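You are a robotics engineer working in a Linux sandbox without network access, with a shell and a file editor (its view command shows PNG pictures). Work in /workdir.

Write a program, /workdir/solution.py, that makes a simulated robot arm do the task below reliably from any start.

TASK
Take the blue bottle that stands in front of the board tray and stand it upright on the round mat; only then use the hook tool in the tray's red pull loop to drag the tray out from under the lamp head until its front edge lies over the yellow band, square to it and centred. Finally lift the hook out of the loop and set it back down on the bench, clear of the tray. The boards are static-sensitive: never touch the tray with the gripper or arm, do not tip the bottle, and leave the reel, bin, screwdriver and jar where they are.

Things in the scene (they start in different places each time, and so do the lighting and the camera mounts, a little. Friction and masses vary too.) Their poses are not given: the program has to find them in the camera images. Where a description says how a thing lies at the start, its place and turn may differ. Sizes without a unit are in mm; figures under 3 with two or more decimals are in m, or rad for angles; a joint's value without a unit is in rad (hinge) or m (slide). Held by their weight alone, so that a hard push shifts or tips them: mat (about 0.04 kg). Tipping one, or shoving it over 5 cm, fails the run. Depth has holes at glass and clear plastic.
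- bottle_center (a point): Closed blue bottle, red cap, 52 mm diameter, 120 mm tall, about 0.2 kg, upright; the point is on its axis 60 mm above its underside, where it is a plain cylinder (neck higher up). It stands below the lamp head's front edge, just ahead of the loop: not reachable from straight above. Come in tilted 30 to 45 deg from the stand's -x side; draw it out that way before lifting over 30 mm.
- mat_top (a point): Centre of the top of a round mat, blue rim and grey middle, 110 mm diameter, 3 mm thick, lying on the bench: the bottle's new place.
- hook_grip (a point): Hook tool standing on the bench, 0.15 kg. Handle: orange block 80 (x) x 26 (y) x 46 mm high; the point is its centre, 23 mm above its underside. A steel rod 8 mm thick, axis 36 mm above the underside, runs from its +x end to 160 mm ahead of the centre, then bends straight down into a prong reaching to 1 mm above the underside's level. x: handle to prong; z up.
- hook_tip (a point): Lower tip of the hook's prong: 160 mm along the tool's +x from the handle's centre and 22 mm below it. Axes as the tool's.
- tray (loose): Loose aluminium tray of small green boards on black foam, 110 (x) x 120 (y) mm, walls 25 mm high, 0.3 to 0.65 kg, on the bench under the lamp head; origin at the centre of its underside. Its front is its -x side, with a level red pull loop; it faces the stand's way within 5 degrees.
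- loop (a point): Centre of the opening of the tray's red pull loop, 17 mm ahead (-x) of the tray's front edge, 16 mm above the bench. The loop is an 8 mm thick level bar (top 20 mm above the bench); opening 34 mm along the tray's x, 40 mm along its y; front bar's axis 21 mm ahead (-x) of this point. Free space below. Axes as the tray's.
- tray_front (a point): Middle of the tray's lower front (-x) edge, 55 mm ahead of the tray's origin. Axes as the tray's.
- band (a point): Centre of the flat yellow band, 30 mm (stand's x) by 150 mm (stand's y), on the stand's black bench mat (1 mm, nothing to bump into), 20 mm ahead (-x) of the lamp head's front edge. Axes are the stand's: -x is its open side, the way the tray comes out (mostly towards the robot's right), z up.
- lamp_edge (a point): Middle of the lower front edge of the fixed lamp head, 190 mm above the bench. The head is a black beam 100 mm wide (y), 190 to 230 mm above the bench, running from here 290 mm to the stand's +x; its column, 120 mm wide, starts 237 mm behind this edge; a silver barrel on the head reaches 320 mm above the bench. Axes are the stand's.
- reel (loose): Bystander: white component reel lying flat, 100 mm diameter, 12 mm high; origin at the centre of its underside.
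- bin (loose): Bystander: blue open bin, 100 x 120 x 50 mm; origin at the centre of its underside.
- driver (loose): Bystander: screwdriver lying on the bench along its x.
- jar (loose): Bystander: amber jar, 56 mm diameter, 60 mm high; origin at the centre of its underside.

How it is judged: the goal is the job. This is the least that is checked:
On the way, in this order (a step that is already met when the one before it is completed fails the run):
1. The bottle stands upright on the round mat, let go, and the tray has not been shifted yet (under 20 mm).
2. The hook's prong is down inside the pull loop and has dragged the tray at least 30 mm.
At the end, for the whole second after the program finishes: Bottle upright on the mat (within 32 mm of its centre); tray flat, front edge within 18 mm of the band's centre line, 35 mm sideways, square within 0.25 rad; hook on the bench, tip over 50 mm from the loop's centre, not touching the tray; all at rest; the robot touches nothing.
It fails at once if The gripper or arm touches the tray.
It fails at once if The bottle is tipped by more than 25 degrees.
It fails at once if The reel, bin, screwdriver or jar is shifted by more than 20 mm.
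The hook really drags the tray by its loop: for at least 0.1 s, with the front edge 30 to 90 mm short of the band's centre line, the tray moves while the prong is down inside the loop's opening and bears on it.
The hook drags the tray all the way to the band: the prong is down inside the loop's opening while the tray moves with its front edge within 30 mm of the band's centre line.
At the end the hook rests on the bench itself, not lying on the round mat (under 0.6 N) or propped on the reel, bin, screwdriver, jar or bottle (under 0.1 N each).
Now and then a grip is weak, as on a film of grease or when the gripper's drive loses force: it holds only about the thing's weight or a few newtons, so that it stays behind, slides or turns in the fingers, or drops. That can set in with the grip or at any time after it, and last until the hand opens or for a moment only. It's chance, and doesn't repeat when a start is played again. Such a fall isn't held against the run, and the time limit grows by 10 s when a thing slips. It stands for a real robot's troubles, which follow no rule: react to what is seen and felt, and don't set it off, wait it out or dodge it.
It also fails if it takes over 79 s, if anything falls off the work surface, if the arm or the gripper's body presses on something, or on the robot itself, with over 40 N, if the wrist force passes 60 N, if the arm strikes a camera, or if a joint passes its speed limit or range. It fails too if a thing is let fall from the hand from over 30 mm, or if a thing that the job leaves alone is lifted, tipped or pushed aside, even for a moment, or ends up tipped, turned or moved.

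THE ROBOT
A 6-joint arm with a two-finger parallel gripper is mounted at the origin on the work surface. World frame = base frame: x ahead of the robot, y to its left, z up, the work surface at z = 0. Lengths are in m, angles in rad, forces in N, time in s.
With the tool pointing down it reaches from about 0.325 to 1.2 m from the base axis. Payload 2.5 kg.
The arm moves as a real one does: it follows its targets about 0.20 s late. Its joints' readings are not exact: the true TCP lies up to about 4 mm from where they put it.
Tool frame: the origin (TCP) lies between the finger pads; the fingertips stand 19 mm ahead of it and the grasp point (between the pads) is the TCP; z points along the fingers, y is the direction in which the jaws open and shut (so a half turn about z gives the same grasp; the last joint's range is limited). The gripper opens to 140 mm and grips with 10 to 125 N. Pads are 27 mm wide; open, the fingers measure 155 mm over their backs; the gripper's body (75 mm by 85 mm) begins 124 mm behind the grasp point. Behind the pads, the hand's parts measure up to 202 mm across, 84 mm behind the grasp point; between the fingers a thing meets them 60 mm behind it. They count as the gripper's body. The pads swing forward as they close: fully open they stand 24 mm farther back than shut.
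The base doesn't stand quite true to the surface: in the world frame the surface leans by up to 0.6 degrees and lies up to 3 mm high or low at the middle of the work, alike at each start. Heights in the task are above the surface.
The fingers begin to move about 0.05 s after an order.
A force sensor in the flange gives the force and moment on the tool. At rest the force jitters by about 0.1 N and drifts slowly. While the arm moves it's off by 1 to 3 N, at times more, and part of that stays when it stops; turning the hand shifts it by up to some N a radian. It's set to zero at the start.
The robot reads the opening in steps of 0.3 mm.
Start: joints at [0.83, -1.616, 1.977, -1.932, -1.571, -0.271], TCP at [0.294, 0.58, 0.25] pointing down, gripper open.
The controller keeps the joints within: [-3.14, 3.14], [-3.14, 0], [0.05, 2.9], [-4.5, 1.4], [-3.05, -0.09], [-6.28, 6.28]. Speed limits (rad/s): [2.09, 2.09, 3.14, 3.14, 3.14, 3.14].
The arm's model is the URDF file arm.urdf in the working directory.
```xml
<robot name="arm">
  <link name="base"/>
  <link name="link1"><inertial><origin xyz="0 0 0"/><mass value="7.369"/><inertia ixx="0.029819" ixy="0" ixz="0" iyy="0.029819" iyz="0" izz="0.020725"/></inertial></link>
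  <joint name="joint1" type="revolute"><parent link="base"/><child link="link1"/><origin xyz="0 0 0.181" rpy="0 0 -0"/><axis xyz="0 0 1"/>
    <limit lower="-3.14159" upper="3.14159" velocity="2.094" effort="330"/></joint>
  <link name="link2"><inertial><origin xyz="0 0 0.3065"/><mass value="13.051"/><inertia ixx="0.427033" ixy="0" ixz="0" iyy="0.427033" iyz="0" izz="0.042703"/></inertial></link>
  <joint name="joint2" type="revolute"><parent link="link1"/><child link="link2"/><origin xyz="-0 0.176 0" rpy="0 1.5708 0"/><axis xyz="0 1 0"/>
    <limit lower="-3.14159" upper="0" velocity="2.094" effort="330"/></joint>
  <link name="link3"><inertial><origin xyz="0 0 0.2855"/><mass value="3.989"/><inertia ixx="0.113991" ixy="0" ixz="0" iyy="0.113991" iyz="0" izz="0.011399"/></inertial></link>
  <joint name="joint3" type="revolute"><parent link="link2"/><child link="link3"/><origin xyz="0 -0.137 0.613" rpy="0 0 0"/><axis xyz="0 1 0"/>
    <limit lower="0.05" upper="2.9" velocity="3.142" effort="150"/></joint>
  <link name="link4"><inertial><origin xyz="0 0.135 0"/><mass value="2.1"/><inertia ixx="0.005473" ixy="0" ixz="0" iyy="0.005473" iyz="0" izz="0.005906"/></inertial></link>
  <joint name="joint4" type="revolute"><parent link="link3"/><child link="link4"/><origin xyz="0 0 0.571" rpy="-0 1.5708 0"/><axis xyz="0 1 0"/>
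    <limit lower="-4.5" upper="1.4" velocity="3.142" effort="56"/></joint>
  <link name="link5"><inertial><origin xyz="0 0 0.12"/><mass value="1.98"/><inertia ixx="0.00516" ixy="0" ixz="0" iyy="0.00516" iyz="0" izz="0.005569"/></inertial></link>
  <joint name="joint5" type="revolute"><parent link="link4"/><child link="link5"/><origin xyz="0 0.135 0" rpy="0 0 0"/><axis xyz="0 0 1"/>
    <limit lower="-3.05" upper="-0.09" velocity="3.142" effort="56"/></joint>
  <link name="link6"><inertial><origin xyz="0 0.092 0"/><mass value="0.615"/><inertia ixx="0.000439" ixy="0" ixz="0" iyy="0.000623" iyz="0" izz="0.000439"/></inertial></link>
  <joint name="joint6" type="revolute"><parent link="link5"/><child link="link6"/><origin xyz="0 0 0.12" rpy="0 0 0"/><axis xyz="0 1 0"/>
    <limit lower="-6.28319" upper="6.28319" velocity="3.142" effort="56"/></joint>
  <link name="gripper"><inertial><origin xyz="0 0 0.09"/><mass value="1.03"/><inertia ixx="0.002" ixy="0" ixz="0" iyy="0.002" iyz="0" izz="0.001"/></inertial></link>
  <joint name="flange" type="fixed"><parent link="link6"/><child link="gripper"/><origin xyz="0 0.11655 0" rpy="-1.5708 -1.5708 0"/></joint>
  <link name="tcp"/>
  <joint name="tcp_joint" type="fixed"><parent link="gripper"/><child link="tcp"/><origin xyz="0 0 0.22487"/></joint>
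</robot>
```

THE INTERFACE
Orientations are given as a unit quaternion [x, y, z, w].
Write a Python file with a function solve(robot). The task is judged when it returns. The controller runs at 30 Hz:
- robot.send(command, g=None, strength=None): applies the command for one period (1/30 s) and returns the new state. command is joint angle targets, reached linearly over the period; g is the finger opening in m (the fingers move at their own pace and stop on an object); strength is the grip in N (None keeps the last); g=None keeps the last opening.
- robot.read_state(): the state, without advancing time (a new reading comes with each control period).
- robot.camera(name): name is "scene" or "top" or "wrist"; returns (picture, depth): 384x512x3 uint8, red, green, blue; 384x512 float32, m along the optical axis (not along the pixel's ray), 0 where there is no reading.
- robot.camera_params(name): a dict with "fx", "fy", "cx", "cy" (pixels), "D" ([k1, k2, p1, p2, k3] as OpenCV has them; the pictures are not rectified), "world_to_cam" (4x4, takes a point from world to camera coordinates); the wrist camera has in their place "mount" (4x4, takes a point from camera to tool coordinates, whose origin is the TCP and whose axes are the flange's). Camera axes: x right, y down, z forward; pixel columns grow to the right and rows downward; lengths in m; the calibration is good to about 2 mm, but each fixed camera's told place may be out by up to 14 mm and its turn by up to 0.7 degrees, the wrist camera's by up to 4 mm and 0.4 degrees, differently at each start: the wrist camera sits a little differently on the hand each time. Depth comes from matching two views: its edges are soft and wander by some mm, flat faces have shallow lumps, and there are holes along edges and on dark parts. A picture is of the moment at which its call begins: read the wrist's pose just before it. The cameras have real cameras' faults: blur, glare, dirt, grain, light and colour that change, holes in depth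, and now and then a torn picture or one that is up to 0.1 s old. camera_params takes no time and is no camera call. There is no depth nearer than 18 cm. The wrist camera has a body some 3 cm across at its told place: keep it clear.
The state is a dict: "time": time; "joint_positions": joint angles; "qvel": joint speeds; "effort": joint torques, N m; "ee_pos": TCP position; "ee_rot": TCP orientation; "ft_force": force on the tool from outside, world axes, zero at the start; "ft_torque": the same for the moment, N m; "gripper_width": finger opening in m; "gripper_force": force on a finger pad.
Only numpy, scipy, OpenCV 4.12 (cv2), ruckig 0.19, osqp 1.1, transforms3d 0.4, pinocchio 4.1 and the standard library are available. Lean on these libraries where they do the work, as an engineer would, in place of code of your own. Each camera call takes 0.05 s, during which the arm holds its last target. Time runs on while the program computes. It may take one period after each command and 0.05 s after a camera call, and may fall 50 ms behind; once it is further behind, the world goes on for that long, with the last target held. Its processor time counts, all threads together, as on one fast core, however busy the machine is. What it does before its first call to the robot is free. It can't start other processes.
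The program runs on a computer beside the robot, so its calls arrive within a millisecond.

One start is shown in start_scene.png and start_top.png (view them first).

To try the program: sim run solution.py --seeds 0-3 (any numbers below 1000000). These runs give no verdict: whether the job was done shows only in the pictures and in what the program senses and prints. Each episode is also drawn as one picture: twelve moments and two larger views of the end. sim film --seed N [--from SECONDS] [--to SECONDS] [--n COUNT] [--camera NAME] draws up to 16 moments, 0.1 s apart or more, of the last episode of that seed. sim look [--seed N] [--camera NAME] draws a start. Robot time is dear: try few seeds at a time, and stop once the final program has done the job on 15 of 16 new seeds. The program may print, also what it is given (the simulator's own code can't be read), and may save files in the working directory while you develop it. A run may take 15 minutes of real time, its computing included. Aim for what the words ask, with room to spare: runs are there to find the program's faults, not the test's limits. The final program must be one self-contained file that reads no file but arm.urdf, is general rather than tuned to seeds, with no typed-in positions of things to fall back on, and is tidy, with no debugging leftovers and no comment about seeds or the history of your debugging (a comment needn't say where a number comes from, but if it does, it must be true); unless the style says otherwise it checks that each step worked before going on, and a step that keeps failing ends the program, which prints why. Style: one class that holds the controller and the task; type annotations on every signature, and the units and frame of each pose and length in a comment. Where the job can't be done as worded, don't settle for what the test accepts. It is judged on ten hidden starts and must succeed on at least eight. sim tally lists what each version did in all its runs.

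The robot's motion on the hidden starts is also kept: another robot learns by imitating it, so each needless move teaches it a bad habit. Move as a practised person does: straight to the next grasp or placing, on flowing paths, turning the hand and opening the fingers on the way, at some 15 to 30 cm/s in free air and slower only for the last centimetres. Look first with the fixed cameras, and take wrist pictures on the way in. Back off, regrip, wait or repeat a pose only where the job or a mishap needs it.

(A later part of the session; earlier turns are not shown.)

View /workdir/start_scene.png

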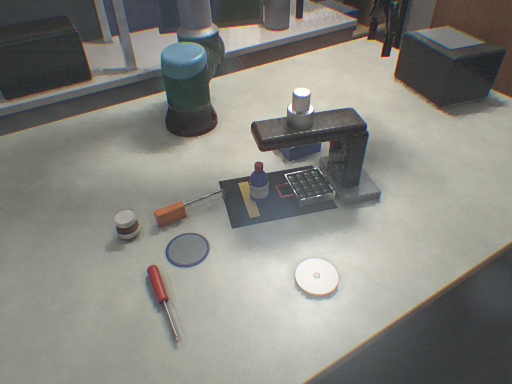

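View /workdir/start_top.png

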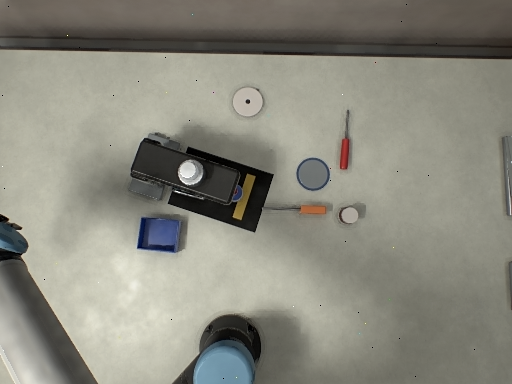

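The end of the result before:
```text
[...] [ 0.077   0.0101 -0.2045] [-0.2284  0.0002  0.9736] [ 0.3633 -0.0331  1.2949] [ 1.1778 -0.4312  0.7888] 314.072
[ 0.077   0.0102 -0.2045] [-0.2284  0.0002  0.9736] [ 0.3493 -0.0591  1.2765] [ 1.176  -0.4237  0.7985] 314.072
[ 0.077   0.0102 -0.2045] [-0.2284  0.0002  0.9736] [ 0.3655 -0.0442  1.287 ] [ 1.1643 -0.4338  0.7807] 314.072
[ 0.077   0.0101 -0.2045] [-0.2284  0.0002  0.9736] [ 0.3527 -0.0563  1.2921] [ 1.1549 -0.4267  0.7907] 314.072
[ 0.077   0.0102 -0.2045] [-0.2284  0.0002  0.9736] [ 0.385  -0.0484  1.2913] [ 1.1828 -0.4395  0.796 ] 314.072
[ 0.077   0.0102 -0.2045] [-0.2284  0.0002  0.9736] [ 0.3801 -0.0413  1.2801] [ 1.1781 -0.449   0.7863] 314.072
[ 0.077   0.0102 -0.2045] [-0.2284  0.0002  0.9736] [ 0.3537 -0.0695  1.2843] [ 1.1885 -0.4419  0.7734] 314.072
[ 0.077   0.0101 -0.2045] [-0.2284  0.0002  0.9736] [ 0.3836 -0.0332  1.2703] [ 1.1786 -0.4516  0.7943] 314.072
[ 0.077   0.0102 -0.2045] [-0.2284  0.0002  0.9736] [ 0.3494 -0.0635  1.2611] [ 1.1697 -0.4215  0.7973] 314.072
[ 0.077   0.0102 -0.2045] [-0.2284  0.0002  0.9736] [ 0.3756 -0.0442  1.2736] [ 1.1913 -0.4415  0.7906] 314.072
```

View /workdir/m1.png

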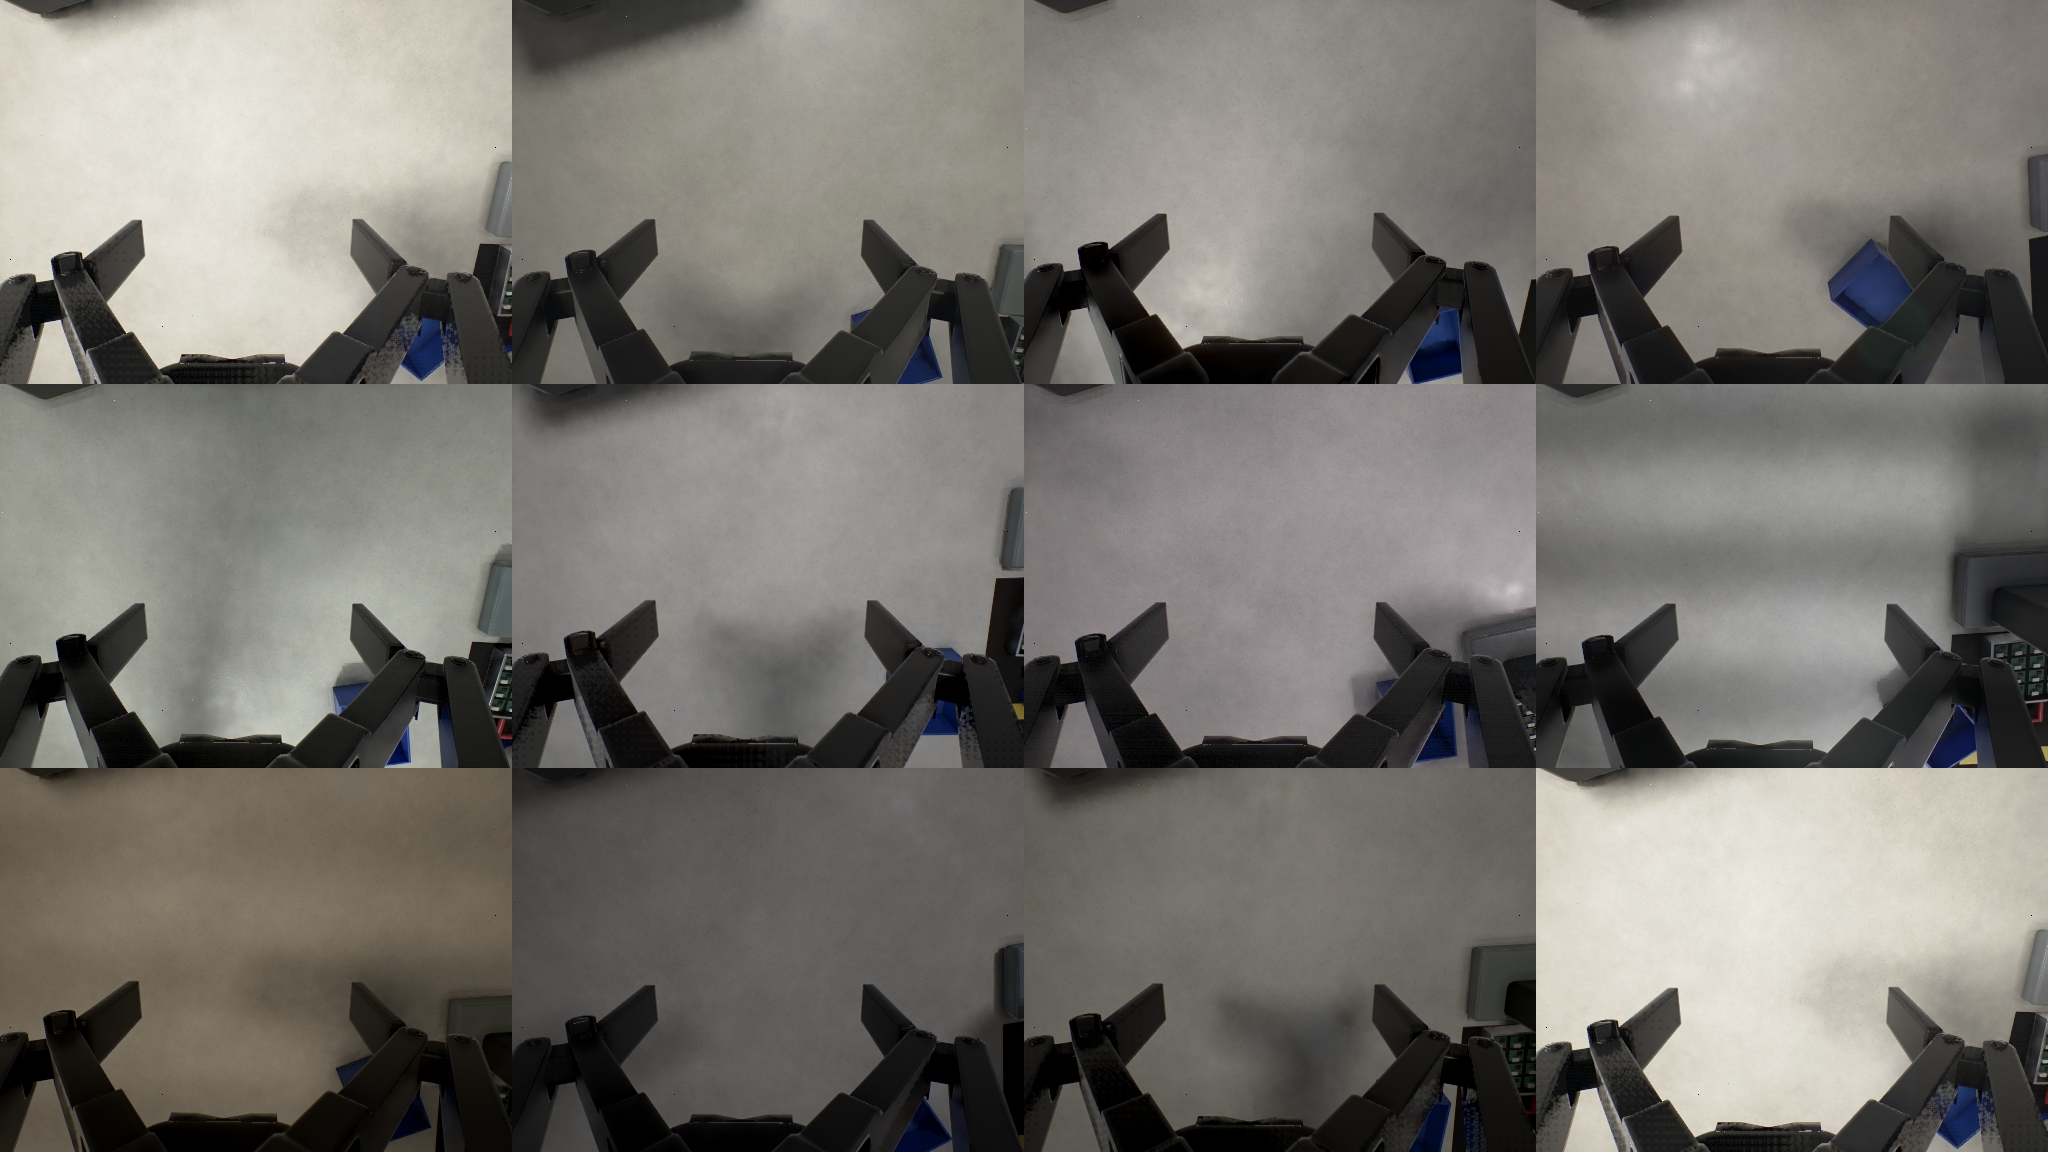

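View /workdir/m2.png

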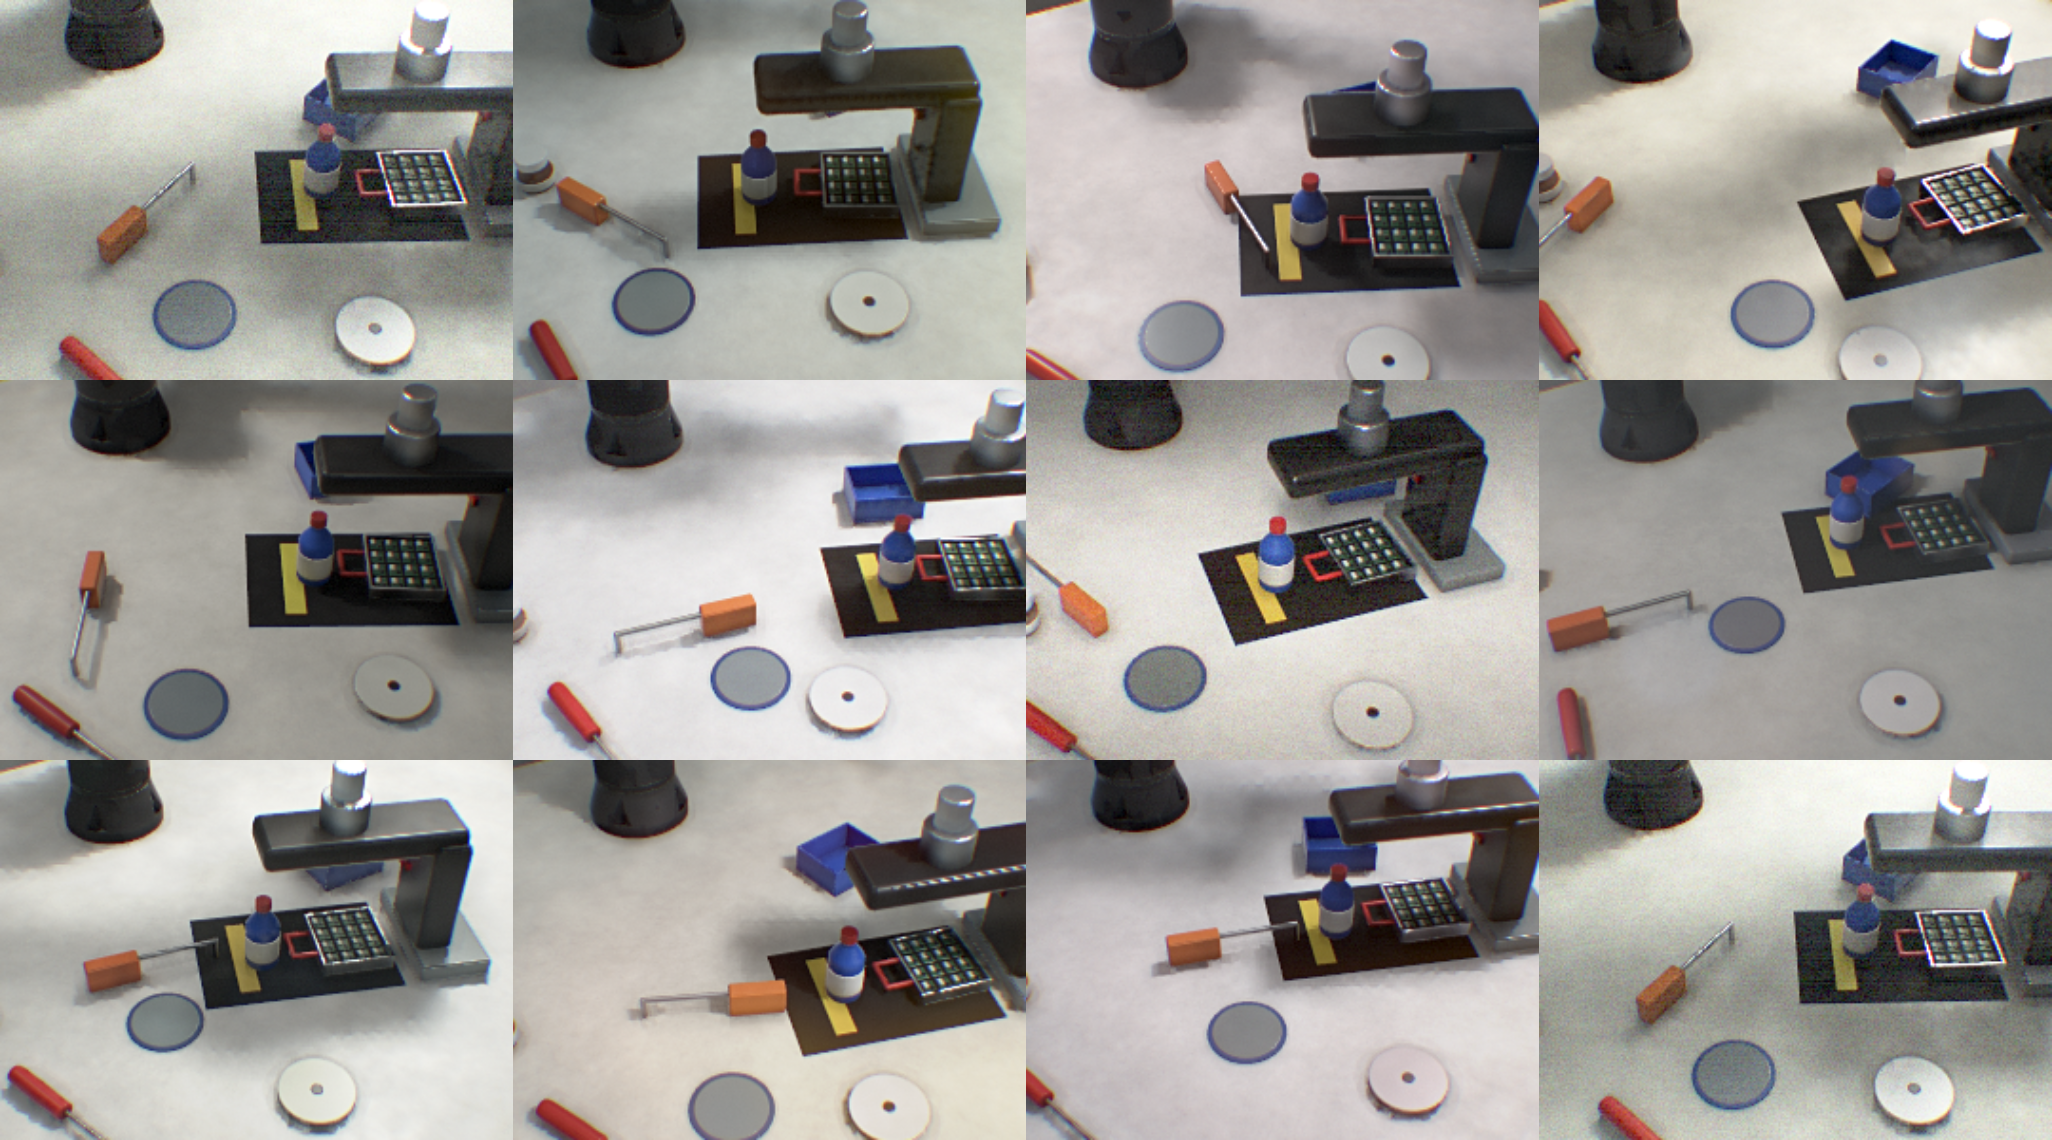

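```bash
cd /workdir; cat > proto.py <<'E'
import cv2,numpy as np,pickle
from scipy.spatial.transform import Rotation as Rot
np.set_printoptions(precision=4,suppress=True,linewidth=200)
S=[0,2,4,9,11,13,14,16,17,22,32]
def view(d,n):
    p=d[n+'_p'];im,z=d[n][0]
    K=np.array([[p['fx'],0,p['cx']],[0,p['fy'],p['cy']],[0,0,1]])
    v,u=np.mgrid[:384,:512]
    r=cv2.undistortPoints(np.dstack([u,v]).astype('f4').reshape(-1,1,2),K,p['D']).reshape(384,512,2)
    P=np.dstack([r,np.ones((384,512))])*z[...,None]
    if n=='wrist':
        T=np.eye(4);T[:3,:3]=Rot.from_quat(d['state']['ee_rot']).as_matrix();T[:3,3]=d['state']['ee_pos'];T=T@p['mount']
    else:T=np.linalg.inv(p['world_to_cam'])
    W=P@T[:3,:3].T+T[:3,3]
    m=(z>0)&(abs(W[...,2])<.05)&(W[...,0]>.1)&(np.hypot(W[...,0],W[...,1])<.95)
    Q=W[m][::20];A=np.c_[Q[:,:2]-[.5,0],np.ones(len(Q))];k=np.ones(len(Q),bool)
    for t in (.015,.008,.005,.005):
        c=np.linalg.lstsq(A[k],Q[k,2],rcond=None)[0];k=abs(A@c-Q[:,2])<t
    W[...,2]-=(W[...,:2]-[.5,0])@c[:2]+c[2]
    g=np.median(im[m],0)
    hsv=cv2.cvtColor((im/g).astype('f4'),cv2.COLOR_RGB2HSV)
    return dict(im=im,z=z,W=W,c=c,sd=(A@c-Q[:,2])[k].std(),hsv=hsv,K=K,p=p)
out=[]
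for s in S:
    d=pickle.load(open('data/s%d.pkl'%s,'rb'))
    V={n:view(d,n) for n in ('top','scene','wrist')}
    print(s,*[(V[n]['c']*1000).round(1) for n in V],[round(V[n]['sd']*1000,1) for n in V])
    w=V['wrist'];M=np.linalg.inv(w['p']['mount'])
    X=np.array([[.0135,-.07,-.005],[.0135,.07,-.005]])@M[:3,:3].T+M[:3,3]
    px=cv2.projectPoints(X,np.zeros(3),np.zeros(3),w['K'],w['p']['D'])[0][:,0]
    g=cv2.GaussianBlur(w['hsv'][...,2],(3,3),0);r=[]
    for (u,v),sg in zip(px.round().astype(int),(1,-1)):
        win=g[v-16:v+17,u-16:u+17];lo,hi=np.percentile(win,[3,70]);vv,uu=np.nonzero(win<(lo+hi)/2);i=np.argmax(sg*uu-vv);r.append([u-16+uu[i],v-16+vv[i]])
    print('    tips',(r-px).ravel().round(1))
    for n,sl in (('top',np.s_[70:270,130:400]),('scene',np.s_[110:310,110:380])):
        h=V[n]['hsv'][sl].copy();h[...,2]=np.clip(h[...,1]*h[...,2]*3,0,1);h[...,1]=1
        out.append((cv2.cvtColor(h,cv2.COLOR_HSV2BGR)*255).astype('u1'))
out+=out[:2]
cv2.imwrite('m1.png',np.vstack([np.hstack(out[k:k+6]) for k in range(0,24,6)]))
E
python3 proto.py
```

View /workdir/m1.png

```text
0 [2.5 5.5 4.1] [-2.7 12.1 16.1] [0.7 6.3 0.1] [np.float64(2.5), np.float64(2.0), np.float64(0.9)]
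    tips [-0.4  4.6  3.2  3.6]
2 [ 8.6  5.9 11.7] [ 4.  13.4 -1.4] [ 9.   3.9 -0.4] [np.float64(2.5), np.float64(1.9), np.float64(0.9)]
    tips [0.6 3.6 2.2 4.6]
4 [  2.9   6.3 -18.3] [-1.8  1.9 11.2] [ 3.9  3.4 -0.4] [np.float64(2.5), np.float64(2.0), np.float64(0.9)]
    tips [ 0.6 -1.4  0.2 -2.4]
9 [7.3 2.1 1.5] [ 8.  12.6  2.3] [8.9 7.6 0.1] [np.float64(2.5), np.float64(1.9), np.float64(1.0)]
    tips [1.6 0.6 4.2 0.6]
11 [-2.5  1.9  1.7] [-0.6  0.7 -1.4] [10.7  1.5  1.2] [np.float64(2.5), np.float64(1.9), np.float64(0.9)]
    tips [2.6 3.6 3.2 4.6]
13 [16.5  8.4  4.8] [10.2  3.3 -2.4] [10.7  7.   2.8] [np.float64(2.5), np.float64(1.9), np.float64(0.9)]
    tips [1.6 0.6 5.2 1.6]
14 [4.3 1.4 6. ] [ 7.5 13.8  1.6] [ 4.1  7.8 -3.5] [np.float64(2.5), np.float64(2.0), np.float64(0.9)]
    tips [-0.4  2.6  3.2  2.6]
16 [ 4.2 -5.3 -3. ] [  6.2  11.7 -12.9] [7.  2.4 2.5] [np.float64(2.5), np.float64(1.9), np.float64(1.0)]
    tips [-2.4  4.6  1.2  4.6]
17 [-0.7  7.3 -1. ] [ 7.9  3.4 -0.8] [8.7 4.1 4. ] [np.float64(2.4), np.float64(1.9), np.float64(0.9)]
    tips [-3.4 -2.4  2.2 -1.4]
22 [8.5 5.3 4.6] [-1.4  5.4 -0.5] [ 8.2  7.2 -1.5] [np.float64(2.5), np.float64(2.0), np.float64(0.9)]
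    tips [0.6 1.6 1.2 1.6]
32 [ 3.2 11.3  4.1] [-2.2 -3.6  2.7] [3.4 6.3 0.2] [np.float64(2.5), np.float64(2.0), np.float64(0.9)]
    tips [-2.4  0.6  1.2  1.6]
```

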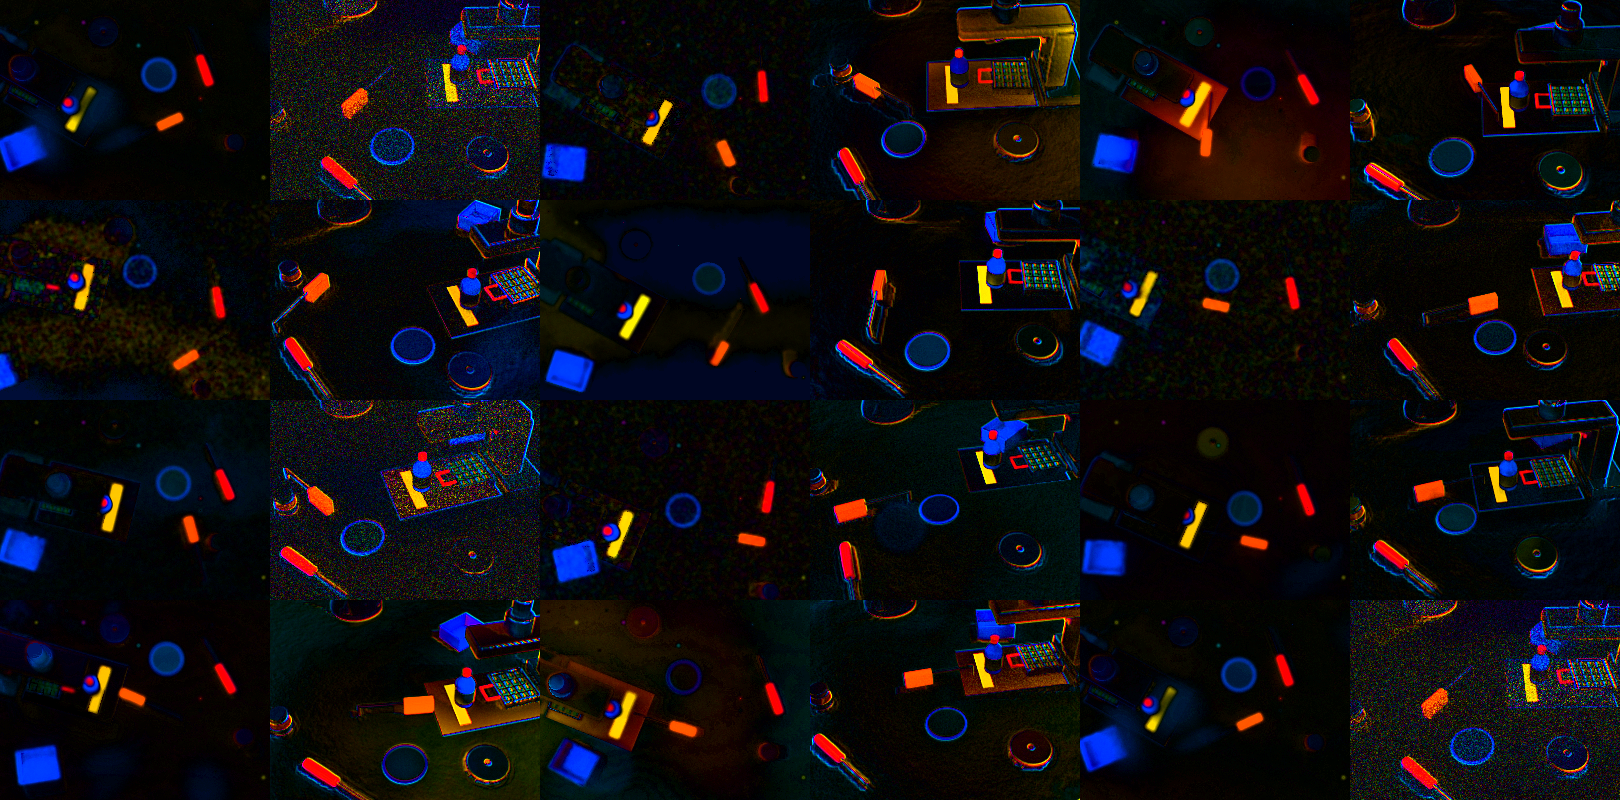

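```bash
cd /workdir; cat > solution.py <<'E'
"""Stand the bottle on the mat, drag the tray to the band with the hook, set the hook down.

Units are m, rad, s and N throughout. Frames:
  bench  the robot's base frame, levelled so that the bench top is z = 0
  tool   origin at the TCP, z along the fingers, y across the jaws, camera on the +x side
  stand, hook, loop  origin on the bench below the band's, handle's or opening's centre
Array layouts:
  place     [x, y, yaw] of a thing on the bench, bench frame
  pose      [x, y, z, yaw, tilt] of the TCP, bench frame; the fingers point down, raised by
            tilt towards the heading yaw
  waypoint  a pose followed by the speed limit there (m/s); a path is rows of them
  solid     [x, y, yaw, half x, half y, rounding radius, bottom z, top z], bench frame
  sphere    [x, y, z, radius]
"""
from itertools import product
from types import SimpleNamespace as View
from typing import Any, Callable, Iterable, Sequence

import cv2
import numpy as np
import pinocchio as pin
from scipy.ndimage import uniform_filter1d
from scipy.optimize import least_squares
from scipy.spatial.transform import Rotation

Array = np.ndarray

PERIOD = 1 / 30  # s
CAMERA_TIME = 0.05  # s
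FAST, NEAR, SLOW, TOUCH = 0.28, 0.14, 0.06, 0.02  # m/s
ACCELERATION = 0.7  # m/s^2
POSE_SCALE = np.array([1, 1, 1, 0.18, 0.25])  # m of path per m or rad of each pose entry
MARGIN = 0.025  # m, clearance that routes aim for
FORCE_LIMIT = 25.0  # N
ATTEMPTS = 4

YELLOW, ORANGE, RED = (50, 16), (21, 13), (0, 17)  # hue and its tolerance, degrees

# Lengths in m; heights are above the thing's underside.
BOTTLE_RADIUS = 0.026
BOTTLE_GRIP_HEIGHT = 0.058
BOTTLE_TILT = np.radians(42)
BOTTLE_OPENING = 0.085
BOTTLE_LIFT = 0.020
MAT_RADIUS, MAT_HEIGHT = 0.055, 0.003
HANDLE_WIDTH = 0.026
HOOK_REACH = 0.160  # handle's centre to prong
HOOK_GRIP = np.array([0.010, 0, 0.030])  # where the TCP goes, hook frame
HOOK_OPENING = 0.056
HOOK_LIFT, HOOK_DRAG_LIFT = 0.034, 0.005
LOOP_TO_FRONT = 0.017  # opening's centre to the tray's front edge
LOOP_SLACK = 0.013  # opening's centre to the prong's axis when it bears on the front bar
TRAY_TRAIL = 0.110  # prong to the point about which the dragged tray swings

# Corners of convex shapes, m, each in its own frame.
BAND_CORNERS = np.array(list(product((-0.015, 0.015), (-0.075, 0.075), (0.001,))))
HANDLE_CORNERS = np.array(list(product((-0.04, 0.04), (-0.013, 0.013), (0, 0.046))))
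LOOP_CORNERS = np.array(list(product((-0.024, 0.017), (-0.027, 0.027), (0.014, 0.018))))

# Spheres that cover the carried things, m, each in its own frame.
BOTTLE_SPHERES = np.array(
    [(0.019 * np.cos(a), 0.019 * np.sin(a), 0.007, 0.008) for a in np.arange(8) * np.pi / 4]
    + [(0, 0, 0.03, 0.027), (0, 0, 0.065, 0.027), (0, 0, 0.108, 0.015)])
HOOK_SPHERES = np.array(
    [(x, 0, z, 0.015) for x in (-0.028, 0, 0.028) for z in (0.014, 0.033)]
    + [(x, 0, 0.036, 0.006) for x in np.linspace(0.06, HOOK_REACH, 6)]
    + [(HOOK_REACH, 0, z, 0.005) for z in (0.006, 0.02)])


def wrap(angle: float) -> float:
    """The same angle within [-pi, pi)."""
    return (angle + np.pi) % (2 * np.pi) - np.pi


def to_bench(place: Array, points: Any) -> Array:
    """Points (xy, further columns kept) from a thing's frame into the bench frame."""
    out = np.array(points, float)
    c, s = np.cos(place[2]), np.sin(place[2])
    out[..., :2] = out[..., :2] @ np.array([[c, s], [-s, c]]) + place[:2]
    return out


def to_local(place: Array, points: Array) -> Array:
    """Points (xy, further columns kept) from the bench frame into a thing's frame."""
    out = np.array(points, float)
    c, s = np.cos(place[2]), np.sin(place[2])
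    out[..., :2] = (out[..., :2] - place[:2]) @ np.array([[c, -s], [s, c]])
    return out


def tool_axes(pose: Array) -> Array:
    """Rotation matrices, tool to bench, of one pose or of rows of poses."""
    angles = np.stack([pose[..., 3], -pose[..., 4], np.full_like(pose[..., 3], np.pi)], -1)
    return Rotation.from_euler("ZYX", angles).as_matrix()


def waypoint(pose: Array, speed: float, back: float = 0.0, up: float = 0.0) -> Array:
    """A waypoint at a pose drawn back along the fingers and raised (m)."""
    heading = np.array([np.cos(pose[3]), np.sin(pose[3])])
    return np.r_[pose[:2] - back * np.sin(pose[4]) * heading,
                 pose[2] + back * np.cos(pose[4]) + up, pose[3:5], speed]


def arc_length(path: Array) -> Array:
    """Distance (m, turning included) from a path's start to each of its rows."""
    return np.r_[0, np.cumsum(np.linalg.norm(np.diff(path[:, :5], axis=0) * POSE_SCALE, axis=1))]


def interpolate(at: Any, knots: Array, rows: Array) -> Array:
    """Linear interpolation between rows."""
    return np.stack([np.interp(at, knots, column) for column in rows.T], -1)


def rounded(waypoints: Sequence[Array], step: float) -> Array:
    """The path along waypoints with its corners rounded, sampled about every step (m)."""
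    points = np.array(waypoints)
    legs = np.diff(arc_length(points)) + 1e-9
    u = np.linspace(0, 1, 24)[:, None]
    rows = [points[:1]]
    for i in range(1, len(points) - 1):
        before, corner, after = points[i - 1:i + 2]
        cut = 1.5 * min(legs[i - 1], legs[i])
        rows.append(corner + (1 - u) ** 2 * min(0.5, cut / legs[i - 1]) * (before - corner)
                    + u ** 2 * min(0.5, cut / legs[i]) * (after - corner))
    path = np.vstack(rows + [points[-1:]])
    s = arc_length(path)
    return interpolate(np.linspace(0, s[-1], int(s[-1] / step) + 4), s, path)


def solid(place: Array, x: Sequence[float], half_y: float, z: Sequence[float]) -> Array:
    """The solid of a box spanning x, +-half_y and z (m) in a thing's frame."""
    return np.r_[to_bench(place, [np.mean(x), 0]), place[2], (x[1] - x[0]) / 2, half_y, 0, z]


def cylinder(xy: Array, radius: float, height: float) -> Array:
    """The solid of a cylinder standing at xy (m, bench frame)."""
    return np.r_[xy[:2], 0, 0, 0, radius, -0.05, height]


def distances(points: Array, solids: Array) -> Array:
    """Signed distance (m) of each point (bench frame; rows) from each solid (columns)."""
    x, y, yaw, half_x, half_y, radius, bottom, top = solids.T
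    dx, dy, z = points[:, :1] - x, points[:, 1:2] - y, points[:, 2:3]
    a = abs(dx * np.cos(yaw) + dy * np.sin(yaw)) - half_x
    b = abs(dy * np.cos(yaw) - dx * np.sin(yaw)) - half_y

    def join(p: Array, q: Array) -> Array:
        return (np.sqrt(np.maximum(p, 0) ** 2 + np.maximum(q, 0) ** 2)
                + np.minimum(np.maximum(p, q), 0))

    return join(join(a, b) - radius, np.maximum(bottom - z, z - top))


class TrayJob:
    """Perception, route choice, arm control and the task's steps."""

    def __init__(self, robot: Any) -> None:
        cv2.setNumThreads(1)
        self.model = pin.buildModelFromUrdf("arm.urdf")
        self.data = self.model.createData()
        self.tcp = self.model.getFrameId("tcp")
        self.robot = robot
        self.state = robot.read_state()
        self.cameras = {name: self.camera_model(name) for name in ("top", "scene", "wrist")}
        self.joints = np.array(self.state["joint_positions"])  # rad, last target
        self.level = np.eye(3)  # rotation, base frame to bench frame
        self.floor = 0.0  # m, the bench top's height in the levelled base frame, as measured
        self.floor_used = 0.0  # m, the same, eased in for the arm's targets
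        self.pose = np.zeros(5)  # last target
        self.shift = np.zeros(5)  # correction of the running path's poses, from wrist pictures
        self.opening = self.state["gripper_width"]  # m, last order
        self.strength = 40.0  # N
        self.held_width: float | None = None  # m, the jaws' opening on the thing in hand
        self.stand = self.bottle = self.mat = self.hook = self.loop = np.zeros(3)  # places
        self.bystanders: list[Array] = []  # solids

    # ---------------------------------------------------------------- cameras

    def camera_model(self, name: str) -> dict:
        """A camera's parameters, with its matrix and each pixel's ray (camera frame, z = 1)."""
        camera = dict(self.robot.camera_params(name))
        camera["K"] = np.array([[camera["fx"], 0, camera["cx"]],
                                [0, camera["fy"], camera["cy"]], [0, 0, 1]])
        pixels = np.dstack(np.meshgrid(np.arange(512), np.arange(384))).astype(np.float32)
        rays = cv2.undistortPoints(pixels.reshape(-1, 1, 2), camera["K"], np.array(camera["D"]))
        camera["rays"] = np.dstack([rays.reshape(384, 512, 2), np.ones((384, 512), np.float32)])
        return camera

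    def tool_frame(self) -> Array:
        """4x4, tool frame to levelled base frame, as the joints read now."""
        self.state = self.robot.read_state()
        frame = np.eye(4)
        frame[:3, :3] = self.level @ Rotation.from_quat(self.state["ee_rot"]).as_matrix()
        frame[:3, 3] = self.level @ self.state["ee_pos"]
        return frame

    def look(self, name: str) -> View:
        """Take a view: white-balanced colour, and a point (bench frame) for each pixel.

        The bench seen in the view sets its heights, and a fixed camera's lean as well.
        A fixed camera's view is the median of three pictures.
        """
        camera = self.cameras[name]
        tool = self.tool_frame()
        if name == "wrist":
            frame = tool @ camera["mount"]
            picture, depth = self.robot.camera(name)
        else:
            frame = np.linalg.inv(camera["world_to_cam"])
            shots = [self.robot.camera(name) for _ in range(3)]
            picture, depth = (np.maximum(np.minimum(a, b), np.minimum(np.maximum(a, b), c))
                              for a, b, c in zip(*shots))
        depth = cv2.medianBlur(depth, 3)
        cloud = camera["rays"] * cv2.merge([depth] * 3)

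        sample = cloud[::6, ::6].reshape(-1, 3) @ frame[:3, :3].T + frame[:3, 3]
        usable = ((depth[::6, ::6].ravel() > 0) & (abs(sample[:, 2]) < 0.05)
                  & (sample[:, 0] > 0.1) & (np.hypot(sample[:, 0], sample[:, 1]) < 0.95))
        if usable.sum() < 100:
            raise RuntimeError(f"the {name} camera does not see the bench")
        sample, colours = sample[usable], picture[::6, ::6].reshape(-1, 3)[usable]
        centre, normal = np.median(sample, 0), np.array([0.0, 0.0, 1.0])
        for tolerance in (0.012, 0.007, 0.005):
            flat = sample[abs((sample - centre) @ normal) < tolerance]
            centre, normal = flat.mean(0), np.linalg.eigh(np.cov(flat.T))[1][:, 0]
        normal = normal * np.sign(normal[2])
        if name != "wrist":
            turn = Rotation.from_rotvec(np.cross(normal, [0, 0, 1])).as_matrix()
            frame[:3, :3] = turn @ frame[:3, :3]
            frame[:3, 3] = centre + turn @ (frame[:3, 3] - centre)
        frame[2, 3] -= centre[2]
        tool[2, 3] -= centre[2]

        brightness = colours.sum(1)
        white = np.median(colours[brightness >= np.median(brightness)], 0) + 1
        rgb = cv2.transform(cv2.GaussianBlur(picture, (3, 3), 0).astype(np.float32),
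                            np.diag(1 / white))
        hue, saturation, value = cv2.split(cv2.cvtColor(rgb, cv2.COLOR_RGB2HSV))
        return View(camera=camera, frame=frame, tool=tool, floor=centre[2], normal=normal,
                    points=cv2.transform(cloud, frame[:3]), valid=depth > 0,
                    rgb=rgb, hue=hue, chroma=saturation * value)

    @staticmethod
    def project(view: View, points: Array) -> Array:
        """Pixels at which points (bench frame) appear."""
        local = (points - view.frame[:3, 3]) @ view.frame[:3, :3]
        return cv2.projectPoints(local, np.zeros(3), np.zeros(3), view.camera["K"],
                                 np.array(view.camera["D"]))[0][:, 0]

    @staticmethod
    def region(view: View, heights: Sequence[float], around: Array | None = None,
               radius: float = 0.0) -> Array:
        """Mask of pixels between two heights (m), near a place or else within the arm's reach."""
        x, y, z = cv2.split(view.points)
        mask = view.valid & (z > heights[0]) & (z < heights[1])
        if around is None:
            return mask & (x > 0.15) & (abs(y) < 0.65) & (x * x + y * y < 1.0)
        return mask & ((x - float(around[0])) ** 2 + (y - float(around[1])) ** 2 < radius ** 2)

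    @staticmethod
    def blob(view: View, colour: Sequence[float], region: Array) -> Array | None:
        """Mask of the patch of a colour that is strongest within a region."""
        hue_error = abs(view.hue - colour[0])
        score = view.chroma * (np.minimum(hue_error, 360 - hue_error) < colour[1])
        smooth = cv2.blur(score, (3, 3))
        _, peak, _, (u, v) = cv2.minMaxLoc(np.minimum(smooth, score) * region)
        if peak < 0.08:
            return None
        strong = (score > 0.45 * peak).astype(np.uint8)
        labels = cv2.connectedComponents(cv2.dilate(strong, None))[1]
        return (labels == labels[v, u]) & (strong > 0)

    def fit_outline(self, view: View, mask: Array, corners: Array, guess: Array) -> Array | None:
        """The place at which a convex shape's outline matches a mask's hull, if it does."""
        angles = np.arange(32) * np.pi / 16
        directions = np.array([np.cos(angles), np.sin(angles)])
        extent = (cv2.convexHull(cv2.findNonZero(mask.astype(np.uint8)))[:, 0] @ directions).max(0)

        def misfit(trial: Array) -> Array:
            outline = self.project(view, to_bench(trial, corners)) @ directions
            return outline.max(0) + trial[3] - extent  # pixels; trial[3] absorbs blur

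        fit = least_squares(misfit, np.r_[guess, 0], loss="soft_l1",
                            x_scale=[0.002, 0.002, 0.05, 1], max_nfev=15, ftol=1e-3)
        pixel = np.linalg.norm(view.frame[:3, 3] - [*fit.x[:2], 0]) / view.camera["fx"]  # m
        good = np.mean(abs(fit.fun)) * pixel < 0.003 and abs(fit.x[3]) * pixel < 0.005
        return fit.x[:3] if good else None

    @staticmethod
    def long_axis(view: View, mask: Array) -> Array:
        """The place of a patch, with yaw along its length."""
        xy = view.points[mask & view.valid][:, :2]
        axis = np.linalg.svd(xy - xy.mean(0), full_matrices=False)[2][0]
        return np.r_[np.median(xy, 0), np.arctan2(axis[1], axis[0])]

    # ---------------------------------------------------------------- finding things

    def find_stand(self, view: View) -> Array | None:
        """The stand's place from its band; +x is the side on which the lamp head is."""
        mask = self.blob(view, YELLOW, self.region(view, (-0.008, 0.008)))
        if mask is None:
            return None
        guess = self.long_axis(view, mask) + [0, 0, np.pi / 2]
        stand = self.fit_outline(view, mask, BAND_CORNERS, guess)
        if stand is None:
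            return None
        head = view.points[self.region(view, (0.18, 0.25), stand, 0.3)]
        if len(head) < 50:
            return None
        stand[2] = wrap(stand[2] + np.pi * (np.median(to_local(stand, head)[:, 0]) < 0))
        return stand

    def find_mat(self, view: View) -> Array | None:
        """The mat's place: the best match of its blue rim in a fixed camera's plan view."""
        cell, corner = 0.002, np.array([0.15, -0.65])  # m; the plan's origin in the bench frame
        plan_to_bench = np.array([[cell, 0, corner[0]], [0, cell, corner[1]], [0, 0, MAT_HEIGHT],
                                  [0, 0, 1]])
        homography = view.camera["K"] @ np.linalg.inv(view.frame)[:3] @ plan_to_bench
        red, _, blue = cv2.split(view.rgb)
        blueness = np.clip((blue - red) / (blue + red + 0.3), 0, 0.2)
        plan = cv2.warpPerspective(blueness * self.region(view, (-0.012, 0.015)), homography,
                                   (425, 650), flags=cv2.INTER_LINEAR | cv2.WARP_INVERSE_MAP)
        radius = np.hypot(*np.mgrid[-35:36, -35:36]) * cell
        rim = abs(radius - MAT_RADIUS + 0.003) < 0.004
        beside = abs(abs(radius - MAT_RADIUS + 0.003) - 0.012) < 0.004
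        match = cv2.filter2D(plan, -1, rim / rim.sum() - beside / beside.sum())
        _, best, _, at = cv2.minMaxLoc(match)
        rival = cv2.circle(match, at, 15, 0, -1).max()
        return np.r_[corner + cell * np.array(at), 0] if best > 1.25 * rival else None

    def find_bottle(self, view: View, around: Array, radius: float) -> Array | None:
        """The place of the upright bottle near a place: its cap, refined by its round wall."""
        top = self.region(view, (0.095, 0.135), around, radius)
        cap = self.blob(view, RED, top)
        if cap is None:
            return None
        guess = np.median(view.points[cap & top], 0)[:2].astype(float)
        wall = view.points[self.region(view, (0.028, 0.068), guess, 0.042)][:, :2]
        sight = (guess - view.frame[:2, 3]) / np.linalg.norm(guess - view.frame[:2, 3])
        wall = wall[(wall - guess) @ sight < -0.004]
        if len(wall) < 30:
            return np.r_[guess, 0]
        wall = wall[::len(wall) // 300 + 1]

        def misfit(centre: Array) -> Array:
            return np.linalg.norm(wall - centre, axis=1) - BOTTLE_RADIUS

        return np.r_[least_squares(misfit, guess, loss="cauchy", f_scale=0.002, max_nfev=15).x, 0]

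    def find_hook(self, view: View) -> Array | None:
        """The place of the hook standing on the bench: its handle, headed by its rod."""
        mask = self.blob(view, ORANGE, self.region(view, (0.033, 0.055)))
        if mask is None:
            return None
        hook = self.fit_outline(view, mask, HANDLE_CORNERS, self.long_axis(view, mask))
        if hook is None:
            return None
        near = to_local(hook, view.points[self.region(view, (0.016, 0.046), hook, 0.165)])
        near = near[(abs(near[:, 0]) > 0.052) & (abs(near[:, 1]) < 0.006 + 0.1 * abs(near[:, 0]))]
        ends = [near[near[:, 0] * side > 0] for side in (1, -1)]
        spans = [len(np.unique(np.round(end[:, 0] / 0.008))) for end in ends]
        if abs(spans[0] - spans[1]) < 3:
            return None
        rod = ends[int(np.argmax(spans))]
        hook[2] = wrap(hook[2] + np.pi * np.argmax(spans) + np.median(rod[:, 1] / rod[:, 0]))
        return hook

    def find_loop(self, view: View, around: Array, radius: float) -> Array | None:
        """The place of the tray's pull loop near a place."""
        mask = self.blob(view, RED, self.region(view, (0.004, 0.028), around, radius))
        if mask is None:
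            return None
        guess = np.r_[self.long_axis(view, mask)[:2], self.stand[2]]
        return self.fit_outline(view, mask, LOOP_CORNERS, guess)

    def find_bystanders(self, view: View) -> list[Array]:
        """Solids around whatever else rises from the bench."""
        cell = 0.005  # m
        raised = self.region(view, (0.007, 0.11)).astype(np.uint8)
        points = view.points[cv2.morphologyEx(raised, cv2.MORPH_OPEN, np.ones((2, 2))) > 0]
        known = np.array([solid(self.stand, (0, 0.33), 0.065, (0, 0.3))] + self.hook_solids())
        points = points[distances(points, known).min(1) > 0.012]
        cells = np.round((points[:, :2] + [0, 1]) / cell).astype(int)
        grid = np.zeros((202, 402), np.uint8)
        grid[cells[:, 0], cells[:, 1]] = 1
        labels = cv2.connectedComponents(cv2.dilate(grid, None))[1][cells[:, 0], cells[:, 1]]
        solids = []
        for label in np.flatnonzero(np.bincount(labels) >= 20):
            part = points[labels == label]
            xy, height = np.ascontiguousarray(part[:, :2]) * 1000, part[:, 2].max()  # mm; m
            centre, size, degrees = cv2.minAreaRect(xy)
            middle, radius = cv2.minEnclosingCircle(xy)
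            if np.pi * radius ** 2 < 1.1 * size[0] * size[1]:
                solids.append(cylinder(np.array(middle) / 1000, radius / 1000, height))
            else:
                solids.append(np.r_[np.array(centre) / 1000, np.radians(degrees),
                                    np.array(size) / 2000, 0, -0.05, height])
        return solids

    def hook_solids(self) -> list[Array]:
        """Solids of the hook where it stands."""
        return [solid(self.hook, (-0.04, 0.04), 0.013, (-0.05, 0.046)),
                solid(self.hook, (0.04, 0.164), 0.004, (-0.05, 0.040))]
E
cat > off.py <<'E'
import pickle,sys,time,numpy as np,cv2
from solution import *
np.set_printoptions(precision=3,suppress=True,linewidth=200)
class Fake:
    def __init__(s,f): s.d=pickle.load(open(f,'rb'));s.i=0
    def read_state(s): return s.d['state']
    def camera_params(s,n): return s.d[n+'_p']
    def camera(s,n): s.i+=1; return s.d[n][s.i%len(s.d[n])]
S=[0,2,4,9,11,13,14,16,17,22,32]
if __name__=='__main__':
  out=[]
  for s in S:
    j=TrayJob(Fake('data/s%d.pkl'%s))
    for n in ('top','scene'):
        t=time.process_time();v=j.look(n);t1=time.process_time()
        st=j.stand=j.find_stand(v)
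        L=lambda p: None if p is None else np.r_[to_local(st,p[:2])*1000,np.degrees(wrap(p[2]-st[2]))].round(1)
        j.hook=h=j.find_hook(v)
        print(s,n[:3],st,'mat',L(j.find_mat(v)),'hook',L(h),'bot',L(j.find_bottle(v,st,.1)),'loop',L(j.find_loop(v,to_bench(st,[.11,0]),.08)),h if n=='top' else '','%.3f %.3f'%(t1-t,time.process_time()-t1))
        if n=='top':
            im=np.clip(v.rgb[...,::-1]*200,0,255).astype('u1').copy()
            for b in j.find_bystanders(v):
                a=np.arange(16)*np.pi/8+.1
                P=to_bench(b,np.c_[np.sign(np.cos(a))*b[3]+b[5]*np.cos(a),np.sign(np.sin(a))*b[4]+b[5]*np.sin(a),a*0+b[7]])
                px=j.project(v,P).astype(int);cv2.polylines(im,[px],True,(0,255,0));cv2.putText(im,'%d'%(b[7]*1000),tuple(px[0].tolist()),0,.4,(0,0,255))
            out.append(im)
  out.append(out[0]);cv2.imwrite('m1.png',np.vstack([np.hstack(out[k:k+4]) for k in range(0,12,4)]))
E
python3 off.py
```

View /workdir/m1.png

```text
Traceback (most recent call last):
  File "/workdir/off.py", line 19, in <module>
    print(s,n[:3],st,'mat',L(j.find_mat(v)),'hook',L(h),'bot',L(j.find_bottle(v,st,.1)),'loop',L(j.find_loop(v,to_bench(st,[.11,0]),.08)),h if n=='top' else '','%.3f %.3f'%(t1-t,time.process_time()-t1))
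                           ~^^^^^^^^^^^^^^^
  File "/workdir/off.py", line 17, in <lambda>
    L=lambda p: None if p is None else np.r_[to_local(st,p[:2])*1000,np.degrees(wrap(p[2]-st[2]))].round(1)
                                             ~~~~~~~~^^^^^^^^^^
  File "/workdir/solution.py", line 86, in to_local
    c, s = np.cos(place[2]), np.sin(place[2])
                  ~~~~~^^^
TypeError: 'NoneType' object is not subscriptable
```

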